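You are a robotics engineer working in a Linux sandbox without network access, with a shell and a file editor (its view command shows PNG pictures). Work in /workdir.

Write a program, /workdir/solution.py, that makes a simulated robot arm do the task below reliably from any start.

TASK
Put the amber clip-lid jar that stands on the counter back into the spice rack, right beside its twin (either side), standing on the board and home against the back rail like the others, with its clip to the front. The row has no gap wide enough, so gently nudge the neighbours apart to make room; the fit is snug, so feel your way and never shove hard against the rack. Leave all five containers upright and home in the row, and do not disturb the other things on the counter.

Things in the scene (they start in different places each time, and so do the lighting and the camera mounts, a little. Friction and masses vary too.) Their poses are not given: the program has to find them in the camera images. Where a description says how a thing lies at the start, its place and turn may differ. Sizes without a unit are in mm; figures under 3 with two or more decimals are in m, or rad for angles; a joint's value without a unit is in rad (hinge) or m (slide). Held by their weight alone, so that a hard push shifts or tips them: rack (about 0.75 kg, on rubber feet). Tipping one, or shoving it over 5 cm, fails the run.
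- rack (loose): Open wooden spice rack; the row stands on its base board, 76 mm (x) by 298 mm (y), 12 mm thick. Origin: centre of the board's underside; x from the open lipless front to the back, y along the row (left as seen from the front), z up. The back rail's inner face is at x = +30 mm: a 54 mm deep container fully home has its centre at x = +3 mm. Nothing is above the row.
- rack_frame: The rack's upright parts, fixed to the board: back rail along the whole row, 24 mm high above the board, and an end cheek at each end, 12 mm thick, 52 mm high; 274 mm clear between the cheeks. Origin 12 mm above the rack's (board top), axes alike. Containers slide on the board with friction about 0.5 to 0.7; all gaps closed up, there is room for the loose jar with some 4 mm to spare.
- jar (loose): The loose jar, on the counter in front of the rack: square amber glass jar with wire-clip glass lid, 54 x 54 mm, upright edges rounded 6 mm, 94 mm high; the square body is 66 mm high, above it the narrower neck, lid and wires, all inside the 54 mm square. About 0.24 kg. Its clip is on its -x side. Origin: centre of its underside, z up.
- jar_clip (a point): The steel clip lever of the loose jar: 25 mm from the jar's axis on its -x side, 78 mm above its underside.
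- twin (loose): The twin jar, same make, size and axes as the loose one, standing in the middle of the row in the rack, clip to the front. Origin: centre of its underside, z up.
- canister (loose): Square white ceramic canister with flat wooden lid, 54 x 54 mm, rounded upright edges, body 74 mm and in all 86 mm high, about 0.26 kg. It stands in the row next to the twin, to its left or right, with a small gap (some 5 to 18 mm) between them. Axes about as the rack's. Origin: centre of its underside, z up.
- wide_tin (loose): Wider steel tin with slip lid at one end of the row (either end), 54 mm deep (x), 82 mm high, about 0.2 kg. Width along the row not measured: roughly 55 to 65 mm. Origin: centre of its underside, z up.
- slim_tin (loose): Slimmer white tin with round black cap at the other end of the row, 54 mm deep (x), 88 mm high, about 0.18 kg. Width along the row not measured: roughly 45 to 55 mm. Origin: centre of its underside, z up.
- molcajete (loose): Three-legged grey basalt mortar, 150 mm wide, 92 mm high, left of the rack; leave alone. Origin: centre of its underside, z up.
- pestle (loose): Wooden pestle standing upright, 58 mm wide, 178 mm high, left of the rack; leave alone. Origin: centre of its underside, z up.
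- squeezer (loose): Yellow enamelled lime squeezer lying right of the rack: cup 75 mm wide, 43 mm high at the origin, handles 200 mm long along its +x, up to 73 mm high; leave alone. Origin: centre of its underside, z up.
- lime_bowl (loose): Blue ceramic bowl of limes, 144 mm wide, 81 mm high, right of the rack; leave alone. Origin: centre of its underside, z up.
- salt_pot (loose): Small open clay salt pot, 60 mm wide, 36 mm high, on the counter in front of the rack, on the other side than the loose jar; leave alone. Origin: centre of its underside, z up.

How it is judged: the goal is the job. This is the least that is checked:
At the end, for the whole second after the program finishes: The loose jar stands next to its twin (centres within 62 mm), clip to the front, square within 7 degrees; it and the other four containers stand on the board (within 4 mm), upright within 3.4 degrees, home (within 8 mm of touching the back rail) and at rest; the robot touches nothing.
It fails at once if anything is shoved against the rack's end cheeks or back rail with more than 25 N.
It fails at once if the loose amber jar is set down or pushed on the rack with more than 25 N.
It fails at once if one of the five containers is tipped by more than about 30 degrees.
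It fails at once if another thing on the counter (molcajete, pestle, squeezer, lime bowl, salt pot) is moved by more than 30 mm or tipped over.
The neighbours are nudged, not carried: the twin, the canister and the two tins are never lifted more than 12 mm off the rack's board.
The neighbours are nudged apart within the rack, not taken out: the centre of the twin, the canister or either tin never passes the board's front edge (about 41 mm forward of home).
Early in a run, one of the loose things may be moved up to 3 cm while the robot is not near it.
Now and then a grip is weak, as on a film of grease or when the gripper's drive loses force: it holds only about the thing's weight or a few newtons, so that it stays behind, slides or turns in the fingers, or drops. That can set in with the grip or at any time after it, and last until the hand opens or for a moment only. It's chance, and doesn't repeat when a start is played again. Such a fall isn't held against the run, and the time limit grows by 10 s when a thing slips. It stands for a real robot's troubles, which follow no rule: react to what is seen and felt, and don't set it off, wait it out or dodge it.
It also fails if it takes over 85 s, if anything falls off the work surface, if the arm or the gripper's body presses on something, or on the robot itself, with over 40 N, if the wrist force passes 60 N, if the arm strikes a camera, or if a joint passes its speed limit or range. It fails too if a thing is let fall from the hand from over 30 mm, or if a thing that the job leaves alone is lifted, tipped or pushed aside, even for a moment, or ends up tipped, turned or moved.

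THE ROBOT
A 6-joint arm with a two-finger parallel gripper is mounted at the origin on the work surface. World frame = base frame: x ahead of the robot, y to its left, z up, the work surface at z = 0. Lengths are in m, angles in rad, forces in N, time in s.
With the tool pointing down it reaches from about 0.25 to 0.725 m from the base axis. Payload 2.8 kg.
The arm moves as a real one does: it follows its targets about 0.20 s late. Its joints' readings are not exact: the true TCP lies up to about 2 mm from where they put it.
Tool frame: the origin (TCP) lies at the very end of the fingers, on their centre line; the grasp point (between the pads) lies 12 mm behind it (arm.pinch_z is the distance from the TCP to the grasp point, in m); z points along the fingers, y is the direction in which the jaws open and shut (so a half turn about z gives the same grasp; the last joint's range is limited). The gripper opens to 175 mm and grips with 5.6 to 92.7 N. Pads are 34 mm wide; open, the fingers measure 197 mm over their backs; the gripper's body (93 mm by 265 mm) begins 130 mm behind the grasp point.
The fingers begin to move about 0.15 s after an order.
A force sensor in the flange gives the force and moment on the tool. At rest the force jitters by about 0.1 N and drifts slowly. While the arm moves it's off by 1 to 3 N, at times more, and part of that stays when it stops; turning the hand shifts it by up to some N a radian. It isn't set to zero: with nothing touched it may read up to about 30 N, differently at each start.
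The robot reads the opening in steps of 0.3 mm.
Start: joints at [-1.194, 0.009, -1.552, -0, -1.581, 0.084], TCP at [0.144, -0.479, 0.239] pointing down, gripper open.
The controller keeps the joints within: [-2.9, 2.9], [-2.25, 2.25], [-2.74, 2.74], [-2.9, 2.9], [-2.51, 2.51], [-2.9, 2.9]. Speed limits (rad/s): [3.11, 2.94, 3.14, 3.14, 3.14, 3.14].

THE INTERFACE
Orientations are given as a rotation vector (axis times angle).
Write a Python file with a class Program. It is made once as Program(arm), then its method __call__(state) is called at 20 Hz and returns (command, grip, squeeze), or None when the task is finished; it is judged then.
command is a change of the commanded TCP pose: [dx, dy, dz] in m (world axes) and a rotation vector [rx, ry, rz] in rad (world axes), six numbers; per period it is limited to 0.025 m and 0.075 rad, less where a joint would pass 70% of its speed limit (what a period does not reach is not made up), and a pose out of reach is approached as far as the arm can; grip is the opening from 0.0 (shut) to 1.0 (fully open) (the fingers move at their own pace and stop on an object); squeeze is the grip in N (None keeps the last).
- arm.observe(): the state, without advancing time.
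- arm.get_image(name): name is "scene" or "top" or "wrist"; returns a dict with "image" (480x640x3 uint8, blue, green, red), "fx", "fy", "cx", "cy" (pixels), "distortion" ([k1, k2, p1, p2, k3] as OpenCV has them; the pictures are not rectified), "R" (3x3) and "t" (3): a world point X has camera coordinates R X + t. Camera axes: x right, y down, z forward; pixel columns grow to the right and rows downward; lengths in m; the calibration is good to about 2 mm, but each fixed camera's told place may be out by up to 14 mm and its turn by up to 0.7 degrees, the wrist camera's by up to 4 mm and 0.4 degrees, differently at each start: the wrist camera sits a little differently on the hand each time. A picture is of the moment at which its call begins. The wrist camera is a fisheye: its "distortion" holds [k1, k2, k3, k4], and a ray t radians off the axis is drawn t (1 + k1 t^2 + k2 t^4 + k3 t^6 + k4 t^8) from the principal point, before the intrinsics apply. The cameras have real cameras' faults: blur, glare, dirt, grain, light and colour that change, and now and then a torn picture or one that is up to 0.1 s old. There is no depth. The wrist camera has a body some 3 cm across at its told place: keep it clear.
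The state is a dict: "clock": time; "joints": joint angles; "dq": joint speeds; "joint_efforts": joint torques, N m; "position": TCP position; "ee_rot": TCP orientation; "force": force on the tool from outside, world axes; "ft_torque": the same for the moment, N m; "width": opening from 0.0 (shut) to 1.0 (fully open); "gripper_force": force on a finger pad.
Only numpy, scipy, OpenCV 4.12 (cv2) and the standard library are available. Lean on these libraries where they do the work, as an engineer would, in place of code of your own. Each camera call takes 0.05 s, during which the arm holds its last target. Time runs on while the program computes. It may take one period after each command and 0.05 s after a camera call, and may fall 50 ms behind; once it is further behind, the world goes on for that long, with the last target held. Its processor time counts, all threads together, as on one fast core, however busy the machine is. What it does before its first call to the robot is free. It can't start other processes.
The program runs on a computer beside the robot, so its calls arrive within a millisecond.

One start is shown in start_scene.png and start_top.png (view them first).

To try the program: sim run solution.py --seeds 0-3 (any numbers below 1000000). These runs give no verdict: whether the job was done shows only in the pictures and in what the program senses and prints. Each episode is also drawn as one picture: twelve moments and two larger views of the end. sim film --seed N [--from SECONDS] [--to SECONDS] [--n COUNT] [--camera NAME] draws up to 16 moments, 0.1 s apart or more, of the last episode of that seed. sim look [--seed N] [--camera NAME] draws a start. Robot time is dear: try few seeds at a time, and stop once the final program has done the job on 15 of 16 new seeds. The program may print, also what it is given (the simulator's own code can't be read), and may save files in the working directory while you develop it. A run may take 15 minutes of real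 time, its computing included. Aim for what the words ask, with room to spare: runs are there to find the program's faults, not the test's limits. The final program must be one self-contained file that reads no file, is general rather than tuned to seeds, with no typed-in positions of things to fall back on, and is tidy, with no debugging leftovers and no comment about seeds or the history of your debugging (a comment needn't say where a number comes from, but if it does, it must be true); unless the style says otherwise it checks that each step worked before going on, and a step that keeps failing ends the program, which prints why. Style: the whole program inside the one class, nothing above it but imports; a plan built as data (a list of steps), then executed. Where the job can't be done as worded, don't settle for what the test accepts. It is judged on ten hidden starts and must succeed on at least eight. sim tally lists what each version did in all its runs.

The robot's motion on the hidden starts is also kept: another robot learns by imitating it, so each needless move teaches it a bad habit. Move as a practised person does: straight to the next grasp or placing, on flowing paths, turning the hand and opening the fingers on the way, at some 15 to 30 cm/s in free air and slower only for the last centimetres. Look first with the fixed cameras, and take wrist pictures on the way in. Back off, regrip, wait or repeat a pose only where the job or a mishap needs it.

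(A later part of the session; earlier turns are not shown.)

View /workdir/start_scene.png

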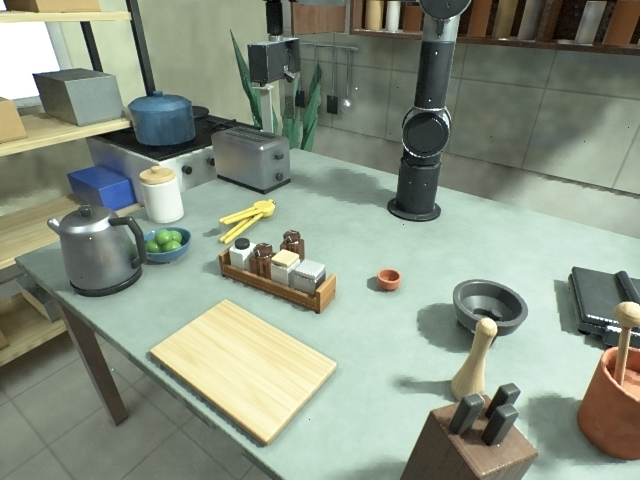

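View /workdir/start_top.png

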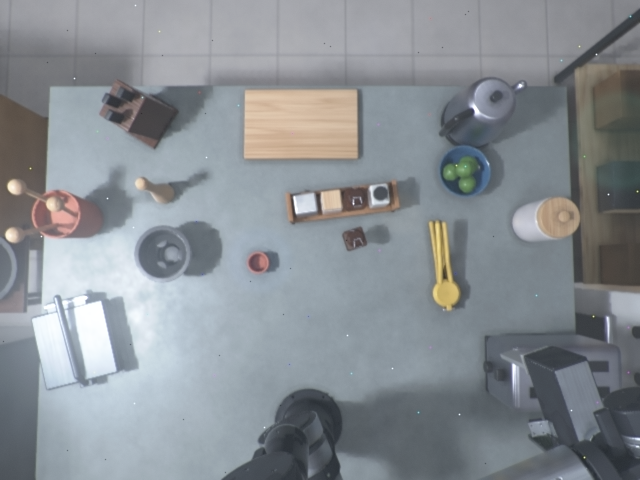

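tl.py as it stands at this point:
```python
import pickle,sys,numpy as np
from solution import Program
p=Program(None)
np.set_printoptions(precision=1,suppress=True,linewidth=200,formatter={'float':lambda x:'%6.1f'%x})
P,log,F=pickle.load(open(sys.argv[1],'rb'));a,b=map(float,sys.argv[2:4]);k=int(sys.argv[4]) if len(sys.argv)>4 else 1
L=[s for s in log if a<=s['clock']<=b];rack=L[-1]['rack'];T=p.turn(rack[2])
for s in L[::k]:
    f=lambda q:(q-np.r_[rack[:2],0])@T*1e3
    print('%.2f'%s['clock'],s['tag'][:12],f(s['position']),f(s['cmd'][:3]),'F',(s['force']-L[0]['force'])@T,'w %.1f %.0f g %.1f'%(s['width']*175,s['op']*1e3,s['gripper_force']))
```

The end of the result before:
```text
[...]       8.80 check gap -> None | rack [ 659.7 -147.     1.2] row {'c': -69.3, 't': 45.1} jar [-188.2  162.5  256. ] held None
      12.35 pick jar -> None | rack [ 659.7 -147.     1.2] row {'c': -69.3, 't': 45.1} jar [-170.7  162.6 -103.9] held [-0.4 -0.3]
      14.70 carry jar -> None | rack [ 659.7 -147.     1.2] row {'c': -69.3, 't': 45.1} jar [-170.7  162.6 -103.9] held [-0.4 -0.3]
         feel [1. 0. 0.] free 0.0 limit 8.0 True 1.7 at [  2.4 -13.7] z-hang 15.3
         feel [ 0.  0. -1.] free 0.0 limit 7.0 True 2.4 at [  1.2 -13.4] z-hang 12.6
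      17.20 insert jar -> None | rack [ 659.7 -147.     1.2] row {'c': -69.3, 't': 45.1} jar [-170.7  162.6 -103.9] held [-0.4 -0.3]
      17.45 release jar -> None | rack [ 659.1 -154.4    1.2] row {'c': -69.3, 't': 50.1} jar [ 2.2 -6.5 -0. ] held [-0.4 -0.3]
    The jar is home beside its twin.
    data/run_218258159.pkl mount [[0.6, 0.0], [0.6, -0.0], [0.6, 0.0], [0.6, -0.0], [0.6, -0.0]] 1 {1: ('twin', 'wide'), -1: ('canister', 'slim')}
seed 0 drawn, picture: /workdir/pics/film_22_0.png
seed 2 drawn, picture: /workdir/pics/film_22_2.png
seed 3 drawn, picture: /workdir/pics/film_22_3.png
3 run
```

```bash
cd /workdir; python3 t6.py rack data/run_2182*
```

View /workdir/pics/T.png

```text
8731 2.65 nudge first neighbour rack [601.7 -78.6 -11.3] 0.52 v 0.53
8731 2.90 nudge first neighbour rack [596.7 -81.7 -11.5] 0.64 v 0.37
8731 3.15 nudge first neighbour rack [596.6 -82.4 -11.5] 0.56 v 0.28
8731 3.40 nudge first neighbour rack [595.8 -82.9 -11.7] 0.64 v 0.32
8731 4.20 nudge first neighbour rack [598.9 -84.2 -11.5] 0.54 v 0.00
8731 6.05 nudge first neighbour rack [599.5 -84.8 -11.4] 0.61 v 0.01
8731 7.40 nudge second neighbour rack [601.5 -85.2 -11.6] 0.66 v 0.01
8731 9.00 nudge second neighbour rack [601.3 -85.8 -11.9] 0.53 v 0.01
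8731 16.20 release jar rack [599.1 -86.7 -11.9] 0.56 v 0.00
8159 2.75 nudge first neighbour rack [ 659.9 -154.1    1.3] 0.72 v 0.82
8159 3.00 nudge first neighbour rack [ 658.5 -154.2    1. ] 0.81 v 0.59
8159 3.25 nudge first neighbour rack [ 658.5 -154.8    1. ] 0.83 v 0.26
8159 3.50 nudge first neighbour rack [ 658.5 -154.8    1.3] 0.83 v 0.31
8159 4.35 nudge first neighbour rack [ 658.5 -154.4    1. ] 0.83 v 0.00
8159 5.95 nudge first neighbour rack [ 658.5 -154.4    1.3] 0.83 v 0.01
8159 7.20 nudge second neighbour rack [ 659.1 -151.7    1. ] 0.72 v 0.00
8159 8.80 nudge second neighbour rack [ 659.7 -147.     1.2] 0.66 v 0.01
8159 17.45 release jar rack [ 659.1 -154.4    1.2] 0.78 v 0.01
1148 2.50 nudge first neighbour rack [ 578.  -109.2  -10. ] 0.80 v 0.53
1148 2.75 nudge first neighbour rack [ 577.1 -109.   -10.2] 0.81 v 0.36
1148 3.00 nudge first neighbour rack [ 577.1 -109.   -10.5] 0.57 v 0.27
1148 3.25 nudge first neighbour rack [ 577.5 -109.3  -10.4] 0.62 v 0.32
1148 4.05 nudge first neighbour rack [ 577.4 -110.   -10.4] 0.70 v 0.00
1148 5.75 nudge first neighbour rack [ 577.4 -110.   -10.1] 0.56 v 0.01
1148 7.05 nudge second neighbour rack [ 576.7 -109.9  -10.4] 0.60 v 0.01
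1148 9.40 nudge second neighbour rack [ 575.1 -115.   -10.3] 0.53 v 0.01
1148 17.95 release jar rack [ 577.5 -109.3  -10.6] 0.70 v 0.01
```

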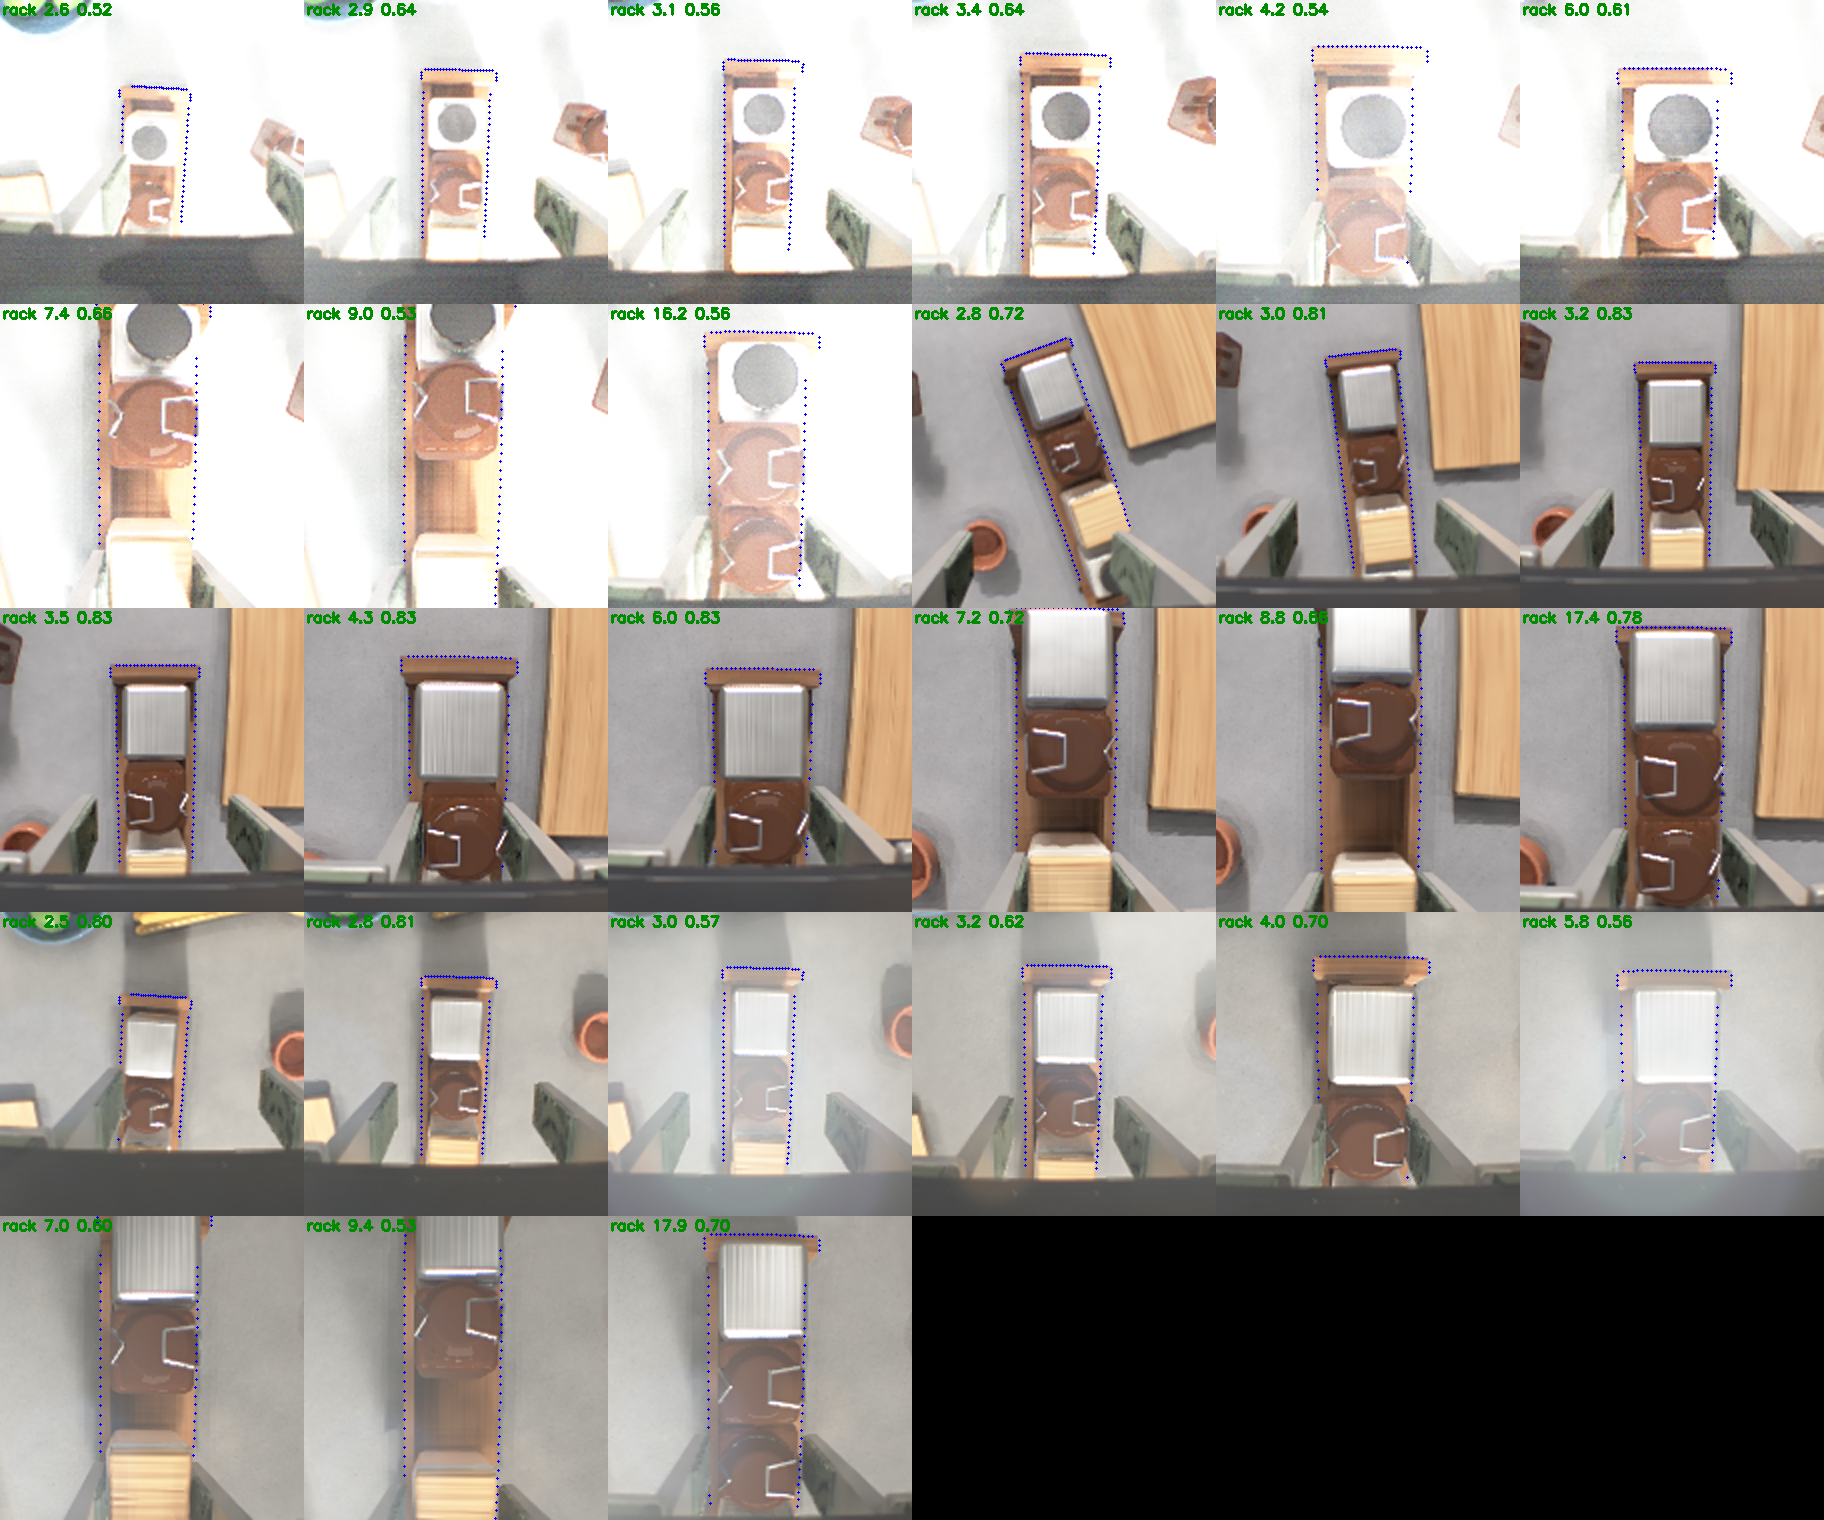

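```bash
cd /workdir; python3 tl.py data/run_218248731.pkl 3.9 9.1 2; python3 tl.py data/run_218258159.pkl 4.0 6.1;python3 tl.py data/run_218258159.pkl 16.3 17.5; python3 - <<'E'
import pickle,glob
for f in sorted(glob.glob('data/run_2182*')):
    P,log,F=pickle.load(open(f,'rb'));print([round(x[3],2) for x in F if x[1]=='pads'])
E
python3 t6.py can data/run_2182*; cp pics/T.png pics/S.png;  python3 t6.py wires data/run_2182* | awk '{print $1,$2,$3,$(NF-2)}' | tr '\n' ';'
```

View /workdir/pics/S.png

View /workdir/pics/T.png

```text
3.90 nudge first  [  -3.3  -26.1   54.4] [  -2.9  -26.3   50.0] F [   0.0    0.0    0.0] w 71.9 0 g 0.0
4.00 nudge first  [  -2.9  -26.1   52.1] [  -2.9  -26.3   50.0] F [  -0.8    0.6    0.9] w 71.9 0 g 0.0
4.10 nudge first  [  -2.7  -26.1   51.4] [  -3.1  -26.4   51.6] F [  -3.6   -0.6    1.3] w 66.5 0 g 0.0
4.20 nudge first  [  -3.5  -26.1   51.1] [  -3.8  -27.5   52.7] F [  -3.3    0.7    7.5] w 54.1 0 g 10.0
4.35 nudge first  [  -3.5  -26.1   51.1] [  -4.1  -32.6   53.7] F [  -3.5    0.5    7.2] w 54.1 0 g 10.0
4.45 nudge first  [  -3.5  -26.5   51.1] [  -4.2  -39.6   54.3] F [  -1.1    2.5    3.3] w 54.1 0 g 10.0
4.55 nudge first  [  -3.8  -30.1   51.3] [  -4.2  -45.8   54.1] F [   0.0    1.8   -1.9] w 54.1 0 g 10.0
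4.65 nudge first  [  -3.5  -36.3   52.3] [  -4.1  -49.3   53.9] F [   0.2    0.8   -1.7] w 54.1 0 g 10.0
4.75 nudge first  [  -3.5  -42.7   53.3] [  -4.1  -51.3   53.8] F [  -0.2   -0.1   -1.0] w 54.1 0 g 10.0
4.85 nudge first  [  -3.8  -47.3   53.6] [  -4.1  -52.5   53.5] F [   0.1    0.1   -1.8] w 54.1 0 g 10.0
4.95 nudge first  [  -4.0  -50.1   53.6] [  -4.1  -53.5   53.3] F [  -0.0    1.1   -1.7] w 54.1 0 g 10.0
5.05 nudge first  [  -4.0  -51.7   53.6] [  -4.1  -54.5   53.1] F [  -0.3    0.8   -1.5] w 54.1 0 g 10.0
5.15 nudge first  [  -4.1  -52.8   53.6] [  -4.1  -55.5   52.8] F [  -0.6    0.8   -1.8] w 54.1 0 g 10.0
5.25 nudge first  [  -4.1  -53.9   53.6] [  -4.1  -56.5   52.6] F [  -0.3    0.3   -1.4] w 54.1 0 g 10.0
5.35 nudge first  [  -4.1  -54.9   53.6] [  -4.1  -57.5   52.4] F [  -0.1    1.4   -1.1] w 54.1 0 g 10.0
5.45 nudge first  [  -4.1  -56.0   53.6] [  -4.1  -58.5   52.2] F [  -0.2    1.0   -1.3] w 54.1 0 g 10.0
5.55 nudge first  [  -4.2  -57.0   53.6] [  -4.1  -59.5   52.0] F [  -0.0    1.0   -1.0] w 54.1 0 g 10.0
5.65 nudge first  [  -4.2  -58.1   53.6] [  -4.0  -60.5   51.8] F [  -0.5    1.1   -1.3] w 54.1 0 g 10.0
5.75 nudge first  [  -4.2  -58.9   53.6] [  -4.1  -58.5   51.7] F [  -0.2    4.7   -1.2] w 54.1 0 g 10.0
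5.85 nudge first  [  -4.3  -59.4   53.5] [  -4.1  -58.5   51.7] F [  -0.3    4.9   -0.8] w 54.1 72 g 10.0
5.95 nudge first  [  -4.2  -59.5   53.0] [  -4.1  -58.5   51.7] F [   0.1    4.8   -0.9] w 54.1 72 g 10.0
6.05 nudge second [  -4.1  -59.5   52.7] [  -4.0  -58.3   51.7] F [  -0.2    0.2    1.1] w 67.4 72 g 0.0
6.20 nudge second [  -4.0  -59.5   52.4] [  -3.7  -51.5   51.6] F [  -0.1    0.8    1.1] w 71.9 72 g 0.0
6.30 nudge second [  -4.0  -59.1   52.2] [  -3.1  -39.0   51.4] F [  -0.4   -0.7    1.1] w 71.9 72 g 0.0
6.40 nudge second [  -3.9  -54.4   51.9] [  -2.4  -23.3   51.1] F [  -0.3   -1.3    0.8] w 71.9 72 g 0.0
6.50 nudge second [  -4.1  -43.9   51.1] [  -1.6   -7.4   50.8] F [  -0.9   -1.1    0.8] w 71.9 72 g 0.0
6.60 nudge second [  -4.2  -29.5   50.0] [  -0.9    8.6   50.6] F [  -0.6   -0.9    0.5] w 71.9 72 g 0.0
6.70 nudge second [  -2.8  -13.7   50.1] [  -0.1   23.9   50.3] F [   1.0    0.2    1.6] w 71.9 72 g 0.0
6.80 nudge second [  -1.1    2.3   50.4] [   0.4   34.9   50.1] F [  -0.4   -0.1    0.9] w 71.9 72 g 0.0
6.90 nudge second [   0.3   17.4   50.4] [   0.6   39.3   50.0] F [  -0.6    0.2    2.5] w 71.9 72 g 0.0
7.00 nudge second [   1.2   29.2   50.2] [   0.6   39.8   50.0] F [  -0.2    1.3    1.1] w 71.9 72 g 0.0
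7.10 nudge second [   1.1   35.9   50.1] [   0.6   39.8   50.0] F [  -0.3    1.3    1.3] w 71.9 0 g 0.0
7.20 nudge second [   0.9   38.3   50.1] [   0.6   39.8   50.0] F [  -0.2    0.7    0.9] w 71.9 0 g 0.0
7.30 nudge second [   0.7   38.8   50.2] [   0.6   39.8   50.2] F [   0.0   -0.0   -0.0] w 66.5 0 g 0.2
7.40 nudge second [  -1.2   38.6   50.2] [  -0.0   40.8   50.5] F [   0.8    1.0   -1.0] w 54.1 0 g 10.0
7.55 nudge second [  -1.1   38.8   50.2] [  -0.1   45.5   50.5] F [  -2.2   -0.5   -0.3] w 54.1 0 g 10.0
7.65 nudge second [  -1.1   40.1   50.2] [  -0.3   49.1   50.5] F [  -3.1   -1.3   -0.5] w 54.1 0 g 10.0
7.75 nudge second [  -1.2   43.4   50.2] [  -0.6   51.1   50.5] F [  -3.3   -0.6   -0.7] w 54.1 0 g 10.0
7.85 nudge second [  -1.3   47.1   50.4] [  -0.9   52.3   50.4] F [  -3.3   -0.4   -1.0] w 54.1 0 g 10.0
7.95 nudge second [  -1.4   49.8   50.7] [  -1.4   53.2   50.4] F [  -4.1   -0.9   -1.0] w 54.1 0 g 10.0
8.05 nudge second [  -1.4   51.4   50.7] [  -1.8   54.1   50.4] F [  -3.9   -0.7   -1.4] w 54.1 0 g 10.0
8.15 nudge second [  -1.4   52.5   50.7] [  -2.3   55.0   50.4] F [  -4.3   -1.2   -1.0] w 54.1 0 g 10.0
8.25 nudge second [  -1.4   53.5   50.7] [  -2.8   55.9   50.4] F [  -4.4   -1.7   -0.7] w 54.1 0 g 10.0
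8.35 nudge second [  -1.5   54.5   50.7] [  -3.4   56.8   50.4] F [  -4.9   -1.9   -0.4] w 54.1 0 g 10.0
8.45 nudge second [  -1.6   55.5   50.2] [  -3.7   57.7   50.4] F [  -2.7   -0.7   -0.3] w 54.1 0 g 10.0
8.55 nudge second [  -1.7   56.5   50.2] [  -3.7   58.7   50.4] F [  -0.7   -0.6   -1.0] w 54.1 0 g 10.0
8.65 nudge second [  -2.1   57.5   50.4] [  -3.7   59.7   50.4] F [   0.0   -0.9   -1.3] w 54.1 0 g 10.0
8.75 nudge second [  -2.3   57.8   50.5] [  -3.7   57.3   50.4] F [   0.2   -5.2   -1.9] w 54.1 72 g 10.0
8.85 nudge second [  -2.5   57.9   50.5] [  -3.7   57.3   50.4] F [   0.5   -3.7   -1.6] w 54.1 72 g 10.0
8.95 nudge second [  -2.5   58.0   50.8] [  -3.7   57.3   50.4] F [  -0.5   -0.6    1.0] w 59.5 72 g 0.0
9.10 pick jar [  -2.4   58.0   51.2] [  -3.7   57.3   54.7] F [  -0.4    0.2    1.0] w 71.6 72 g 0.0
4.00 nudge first  [   2.5   32.2   55.5] [   3.0   32.2   50.0] F [   0.0    0.0    0.0] w 71.9 72 g 0.0
4.05 nudge first  [   2.6   32.1   53.6] [   3.0   32.2   50.0] F [  -0.6    0.1    0.2] w 71.9 0 g 0.0
4.10 nudge first  [   2.9   32.1   52.4] [   3.0   32.2   50.0] F [  -0.6    0.3    0.5] w 71.9 0 g 0.0
4.15 nudge first  [   3.1   32.1   51.8] [   3.0   32.2   50.0] F [  -0.1    0.1    0.2] w 71.9 0 g 0.0
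4.20 nudge first  [   3.2   32.1   51.5] [   3.0   32.2   51.5] F [   0.1    0.2    0.6] w 71.9 0 g 0.0
4.25 nudge first  [   3.3   32.1   51.3] [   3.0   32.2   51.5] F [  -0.4    0.6    0.5] w 66.5 0 g 0.0
4.30 nudge first  [   3.3   32.1   51.2] [   3.0   32.2   51.5] F [  -0.4    0.6    1.0] w 56.3 0 g 0.0
4.35 nudge first  [   3.2   32.1   51.2] [   2.9   33.2   51.5] F [  -2.2    0.1    0.8] w 54.1 0 g 10.0
4.45 nudge first  [   3.2   32.1   51.2] [   2.9   35.2   51.5] F [  -1.9    0.0    1.1] w 54.1 0 g 10.0
4.50 nudge first  [   3.2   32.1   51.2] [   2.8   37.7   51.5] F [  -2.1   -0.2    0.9] w 54.1 0 g 10.0
4.55 nudge first  [   3.2   32.3   51.2] [   2.7   39.5   51.5] F [  -3.1   -0.8    1.7] w 54.1 0 g 10.0
4.60 nudge first  [   3.3   32.9   51.1] [   2.4   40.9   52.1] F [  -4.2   -2.3    8.4] w 54.1 0 g 10.0
4.65 nudge first  [   3.2   33.8   51.0] [   2.0   42.0   52.7] F [  -5.3   -2.7   13.0] w 54.1 0 g 10.0
4.70 nudge first  [   3.2   35.2   51.0] [   1.8   42.7   53.3] F [  -3.6   -1.9   11.4] w 54.1 0 g 10.0
4.75 nudge first  [   3.1   36.9   51.1] [   1.8   43.3   53.7] F [   0.5   -1.0    6.4] w 54.1 0 g 10.0
4.80 nudge first  [   2.8   38.6   51.1] [   1.8   43.8   53.9] F [  -0.2   -0.5    3.6] w 54.1 0 g 10.0
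4.85 nudge first  [   2.4   40.0   51.1] [   1.8   44.3   53.9] F [  -0.3    0.2    1.0] w 54.1 0 g 10.0
4.90 nudge first  [   2.0   41.2   51.2] [   1.8   44.8   53.8] F [  -0.7    0.4   -1.7] w 54.1 0 g 10.0
4.95 nudge first  [   1.8   42.1   51.4] [   1.8   45.3   53.7] F [  -0.9    0.1   -1.9] w 54.1 0 g 10.0
5.00 nudge first  [   1.8   42.8   51.8] [   1.8   45.8   53.6] F [  -0.6   -0.3   -2.4] w 54.1 0 g 10.0
5.05 nudge first  [   1.9   43.4   52.3] [   1.8   46.3   53.4] F [  -0.0   -0.4   -2.1] w 54.1 0 g 10.0
5.10 nudge first  [   2.0   43.9   52.8] [   1.8   46.8   53.4] F [   0.0   -0.6   -1.7] w 54.1 0 g 10.0
5.15 nudge first  [   2.1   44.3   53.1] [   1.8   47.3   53.3] F [  -0.0   -0.3   -1.9] w 54.1 0 g 10.0
5.20 nudge first  [   2.1   44.8   53.3] [   1.8   47.8   53.1] F [  -0.2   -0.4   -2.1] w 54.1 0 g 10.0
5.25 nudge first  [   2.0   45.3   53.4] [   1.8   48.3   53.0] F [  -0.2   -0.3   -1.9] w 54.1 0 g 10.0
5.30 nudge first  [   2.0   45.9   53.4] [   1.8   48.8   52.9] F [  -0.2   -0.2   -2.1] w 54.1 0 g 10.0
5.35 nudge first  [   1.9   46.4   53.4] [   1.9   49.3   52.8] F [   0.2   -0.2   -1.9] w 54.1 0 g 10.0
5.40 nudge first  [   1.8   46.9   53.4] [   1.9   49.8   52.8] F [  -0.1   -0.4   -1.5] w 54.1 0 g 10.0
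5.45 nudge first  [   1.7   47.4   53.3] [   1.9   50.3   52.7] F [   0.1   -0.4   -1.4] w 54.1 0 g 10.0
5.50 nudge first  [   1.6   48.0   53.2] [   1.9   50.8   52.6] F [  -0.3   -0.6   -2.0] w 54.1 0 g 10.0
5.55 nudge first  [   1.5   48.6   53.1] [   1.9   51.3   52.5] F [   0.2   -0.5   -2.0] w 54.1 0 g 10.0
5.60 nudge first  [   1.4   49.2   53.1] [   1.9   51.8   52.4] F [  -0.0   -0.5   -1.7] w 54.1 0 g 10.0
5.65 nudge first  [   1.4   49.6   53.0] [   1.9   49.2   52.4] F [   0.2   -5.5   -1.2] w 54.1 0 g 10.0
5.70 nudge first  [   1.3   49.9   53.0] [   1.9   49.2   52.4] F [   0.1   -5.4   -1.4] w 54.1 72 g 10.0
5.75 nudge first  [   1.2   50.1   53.0] [   1.9   49.2   52.4] F [   0.7   -4.4   -1.2] w 54.1 72 g 10.0
5.80 nudge first  [   1.2   50.1   53.0] [   1.9   49.2   52.4] F [   0.6   -4.5   -1.4] w 54.1 72 g 10.0
5.85 nudge first  [   1.2   50.1   53.0] [   1.9   49.2   52.4] F [   0.6   -4.4   -1.6] w 54.1 72 g 10.0
5.90 nudge first  [   1.2   50.3   53.0] [   1.9   49.2   52.4] F [  -0.8   -0.2    0.3] w 59.5 72 g 0.0
5.95 nudge second [   1.3   50.3   53.0] [   1.9   49.0   52.4] F [   0.1   -0.2    0.3] w 67.4 72 g 0.0
6.05 nudge second [   1.4   50.4   53.0] [   1.9   46.0   52.3] F [  -0.2    0.0    0.4] w 71.6 72 g 0.0
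6.10 nudge second [   1.5   50.3   53.0] [   1.9   42.2   52.2] F [  -0.0    0.0    0.1] w 71.9 72 g 0.0
16.30 insert jar [  -6.4   -6.1   55.4] [   1.9   -6.2   54.2] F [   0.0    0.0    0.0] w 53.8 0 g 35.0
16.35 insert jar [  -3.9   -6.2   54.7] [   2.4   -6.2   54.2] F [  -0.0    0.0   -0.6] w 53.8 0 g 35.0
16.40 insert jar [  -1.5   -6.4   54.4] [   2.9   -6.2   54.2] F [  -0.5   -0.2   -0.1] w 53.8 0 g 35.0
16.45 insert jar [   0.6   -6.5   54.5] [   3.4   -6.2   54.2] F [   0.0    0.3    0.1] w 53.8 0 g 35.0
16.50 insert jar [   2.0   -6.6   54.6] [   3.9   -6.2   54.2] F [   0.1    0.1   -0.0] w 53.8 0 g 35.0
16.55 insert jar [   2.6   -6.5   54.7] [   4.4   -6.2   54.2] F [  -0.1    0.2   -0.2] w 53.8 0 g 35.0
16.60 insert jar [   3.0   -6.5   54.7] [   4.9   -6.2   54.2] F [  -1.9    0.4   -0.1] w 53.8 0 g 35.0
16.65 insert jar [   3.0   -6.4   54.7] [   5.4   -6.2   54.2] F [  -2.3    0.1    0.3] w 53.8 0 g 35.0
16.70 insert jar [   3.1   -6.4   54.6] [   2.7   -6.2   54.2] F [  -3.4   -0.0    0.6] w 53.8 0 g 35.0
16.75 insert jar [   3.1   -6.3   54.5] [   2.3   -6.2   53.7] F [  -4.7   -0.2    0.5] w 53.8 0 g 35.0
16.80 insert jar [   3.1   -6.3   54.3] [   2.0   -6.2   53.2] F [  -4.8    0.2    0.2] w 53.8 0 g 35.0
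16.85 insert jar [   3.1   -6.3   54.3] [   1.7   -6.2   52.7] F [  -4.8    0.0   -0.3] w 53.8 0 g 35.0
16.90 insert jar [   3.1   -6.3   54.2] [   1.6   -6.2   52.2] F [  -2.7    0.0    0.9] w 53.8 0 g 35.0
16.95 insert jar [   3.0   -6.3   53.7] [   1.6   -6.2   51.7] F [  -0.6    0.4    0.4] w 53.8 0 g 35.0
17.00 insert jar [   2.8   -6.2   53.0] [   1.6   -6.2   51.2] F [   0.1    0.1    0.1] w 53.8 0 g 35.0
17.05 insert jar [   2.3   -6.1   52.4] [   1.6   -6.2   50.7] F [  -0.1    0.4    0.1] w 53.8 0 g 35.0
17.10 insert jar [   1.9   -6.0   51.9] [   1.6   -6.2   50.2] F [   0.1    0.2    0.1] w 53.8 0 g 35.0
17.15 insert jar [   1.8   -6.0   51.7] [   1.6   -6.2   52.1] F [  -0.2   -0.1    3.5] w 53.8 0 g 35.0
17.20 release jar [   1.9   -6.0   51.7] [   1.6   -6.2   52.1] F [  -0.1    0.7    3.6] w 53.8 72 g 35.0
17.25 release jar [   1.9   -6.0   51.7] [   1.6   -6.2   52.1] F [  -0.2    0.5    3.5] w 53.8 72 g 35.0
17.30 release jar [   1.9   -6.0   51.8] [   1.6   -6.2   52.1] F [   0.4    0.2    0.9] w 53.8 72 g 35.0
17.35 release jar [   1.8   -5.9   51.8] [   1.6   -6.2   52.1] F [   0.4    0.4    0.3] w 53.8 72 g 35.0
17.40 release jar [   1.9   -5.9   52.0] [   1.6   -6.2   52.1] F [  -0.2    0.4    2.7] w 59.5 72 g 0.0
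17.45 release jar [   2.0   -5.9   52.2] [   1.6   -6.2   52.4] F [   0.3    0.3    2.9] w 67.1 72 g 0.0
[0.48, 0.4, 0.32, 0.44, 0.43]
[0.62, 0.72, 0.73, 0.63, 0.76]
[0.54, 0.68, 0.52, 0.5, 0.54]
8731 2.65 nudge first neighbour canister [610.8 -48.3 -11.3] 0.00 v 0.53
8731 2.90 nudge first neighbour canister [605.9 -44.6 -11.9] 0.24 v 0.37
8731 3.15 nudge first neighbour canister [605.3 -54.5 -12.2] 0.34 v 0.28
8731 3.40 nudge first neighbour canister [606.1 -45.1 -13.9] 0.29 v 0.32
8731 4.20 nudge first neighbour canister [609.7 -46.5 -11.5] 0.00 v 0.00
8731 6.05 nudge first neighbour canister [610.1 -47.  -11.4] 0.00 v 0.01
8731 7.40 nudge second neighbour canister [610.8 -56.  -11.6] 0.44 v 0.01
8731 9.00 nudge second neighbour canister [612.5 -36.7 -10.1] 0.40 v 0.01
8731 16.20 release jar canister [612.5 -38.  -11.9] 0.00 v 0.00
8159 2.75 nudge first neighbour canister [ 659.9 -189.5    1.5] 0.49 v 0.82
8159 3.00 nudge first neighbour canister [ 659.8 -189.5    1. ] 0.59 v 0.59
8159 3.25 nudge first neighbour canister [ 659.8 -189.3    3.1] 0.70 v 0.26
8159 3.50 nudge first neighbour canister [ 660.  -189.3    3.4] 0.68 v 0.31
8159 4.35 nudge first neighbour canister [ 662.1 -188.9    1. ] 0.00 v 0.00
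8159 5.95 nudge first neighbour canister [ 662.3 -188.9    1.3] 0.00 v 0.01
8159 7.20 nudge second neighbour canister [ 662.5 -188.7   -2.1] 0.39 v 0.00
8159 8.80 nudge second neighbour canister [ 664.1 -216.2    2.8] 0.41 v 0.01
8159 17.45 release jar canister [ 663.6 -223.6    1.2] 0.00 v 0.01
1148 2.50 nudge first neighbour canister [586.8 -76.5 -10. ] 0.00 v 0.53
1148 2.75 nudge first neighbour canister [586.5 -67.1 -10.7] 0.35 v 0.36
1148 3.00 nudge first neighbour canister [586.6 -67.1 -13.3] 0.31 v 0.27
1148 3.25 nudge first neighbour canister [584.1 -66.  -13.2] 0.33 v 0.32
1148 4.05 nudge first neighbour canister [588.2 -67.4 -10.4] 0.00 v 0.00
1148 5.75 nudge first neighbour canister [588.  -67.4 -10.1] 0.00 v 0.01
1148 7.05 nudge second neighbour canister [585.1 -69.7 -10.4] 0.49 v 0.01
1148 9.40 nudge second neighbour canister [588.3 -49.3  -8.7] 0.47 v 0.01
1148 17.95 release jar canister [592.7 -44.  -10.6] 0.00 v 0.01
8731 2.65 nudge 0.49;8731 2.90 nudge 0.47;8731 3.15 nudge 0.51;8731 3.40 nudge 0.46;8731 4.20 nudge 0.27;8731 6.05 nudge 0.44;8731 7.40 nudge 0.41;8731 9.00 nudge 0.41;8731 12.10 pick 0.43;8731 12.45 carry 0.43;8731 12.80 carry 0.12;8731 12.90 carry 0.40;8731 13.25 carry 0.41;8731 13.60 carry 0.34;8731 16.20 release 0.31;8731 16.25 release 0.39;8159 2.75 nudge 0.46;8159 3.00 nudge 0.56;8159 3.25 nudge 0.59;8159 3.50 nudge 0.60;8159 4.35 nudge 0.56;8159 5.95 nudge 0.50;8159 7.20 nudge 0.50;8159 8.80 nudge 0.47;8159 12.35 pick 0.38;8159 12.70 carry 0.38;8159 13.05 carry 0.35;8159 13.40 carry 0.28;8159 13.75 carry 0.17;8159 13.85 carry 0.39;8159 14.20 carry 0.49;8159 14.55 carry 0.50;8159 17.45 release 0.52;8159 17.50 release 0.50;1148 2.50 nudge 0.51;1148 2.75 nudge 0.57;1148 3.00 nudge 0.36;1148 3.25 nudge 0.50;1148 4.05 nudge 0.42;1148 5.75 nudge 0.31;1148 7.05 nudge 0.50;1148 9.40 nudge 0.41;1148 12.75 pick 0.38;1148 13.10 carry 0.39;1148 13.45 carry 0.38;1148 13.80 carry 0.45;1148 14.15 carry 0.45;1148 14.50 carry 0.45;1148 14.85 carry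 0.46;1148 17.95 release 0.40;1148 18.00 release 0.50;
```

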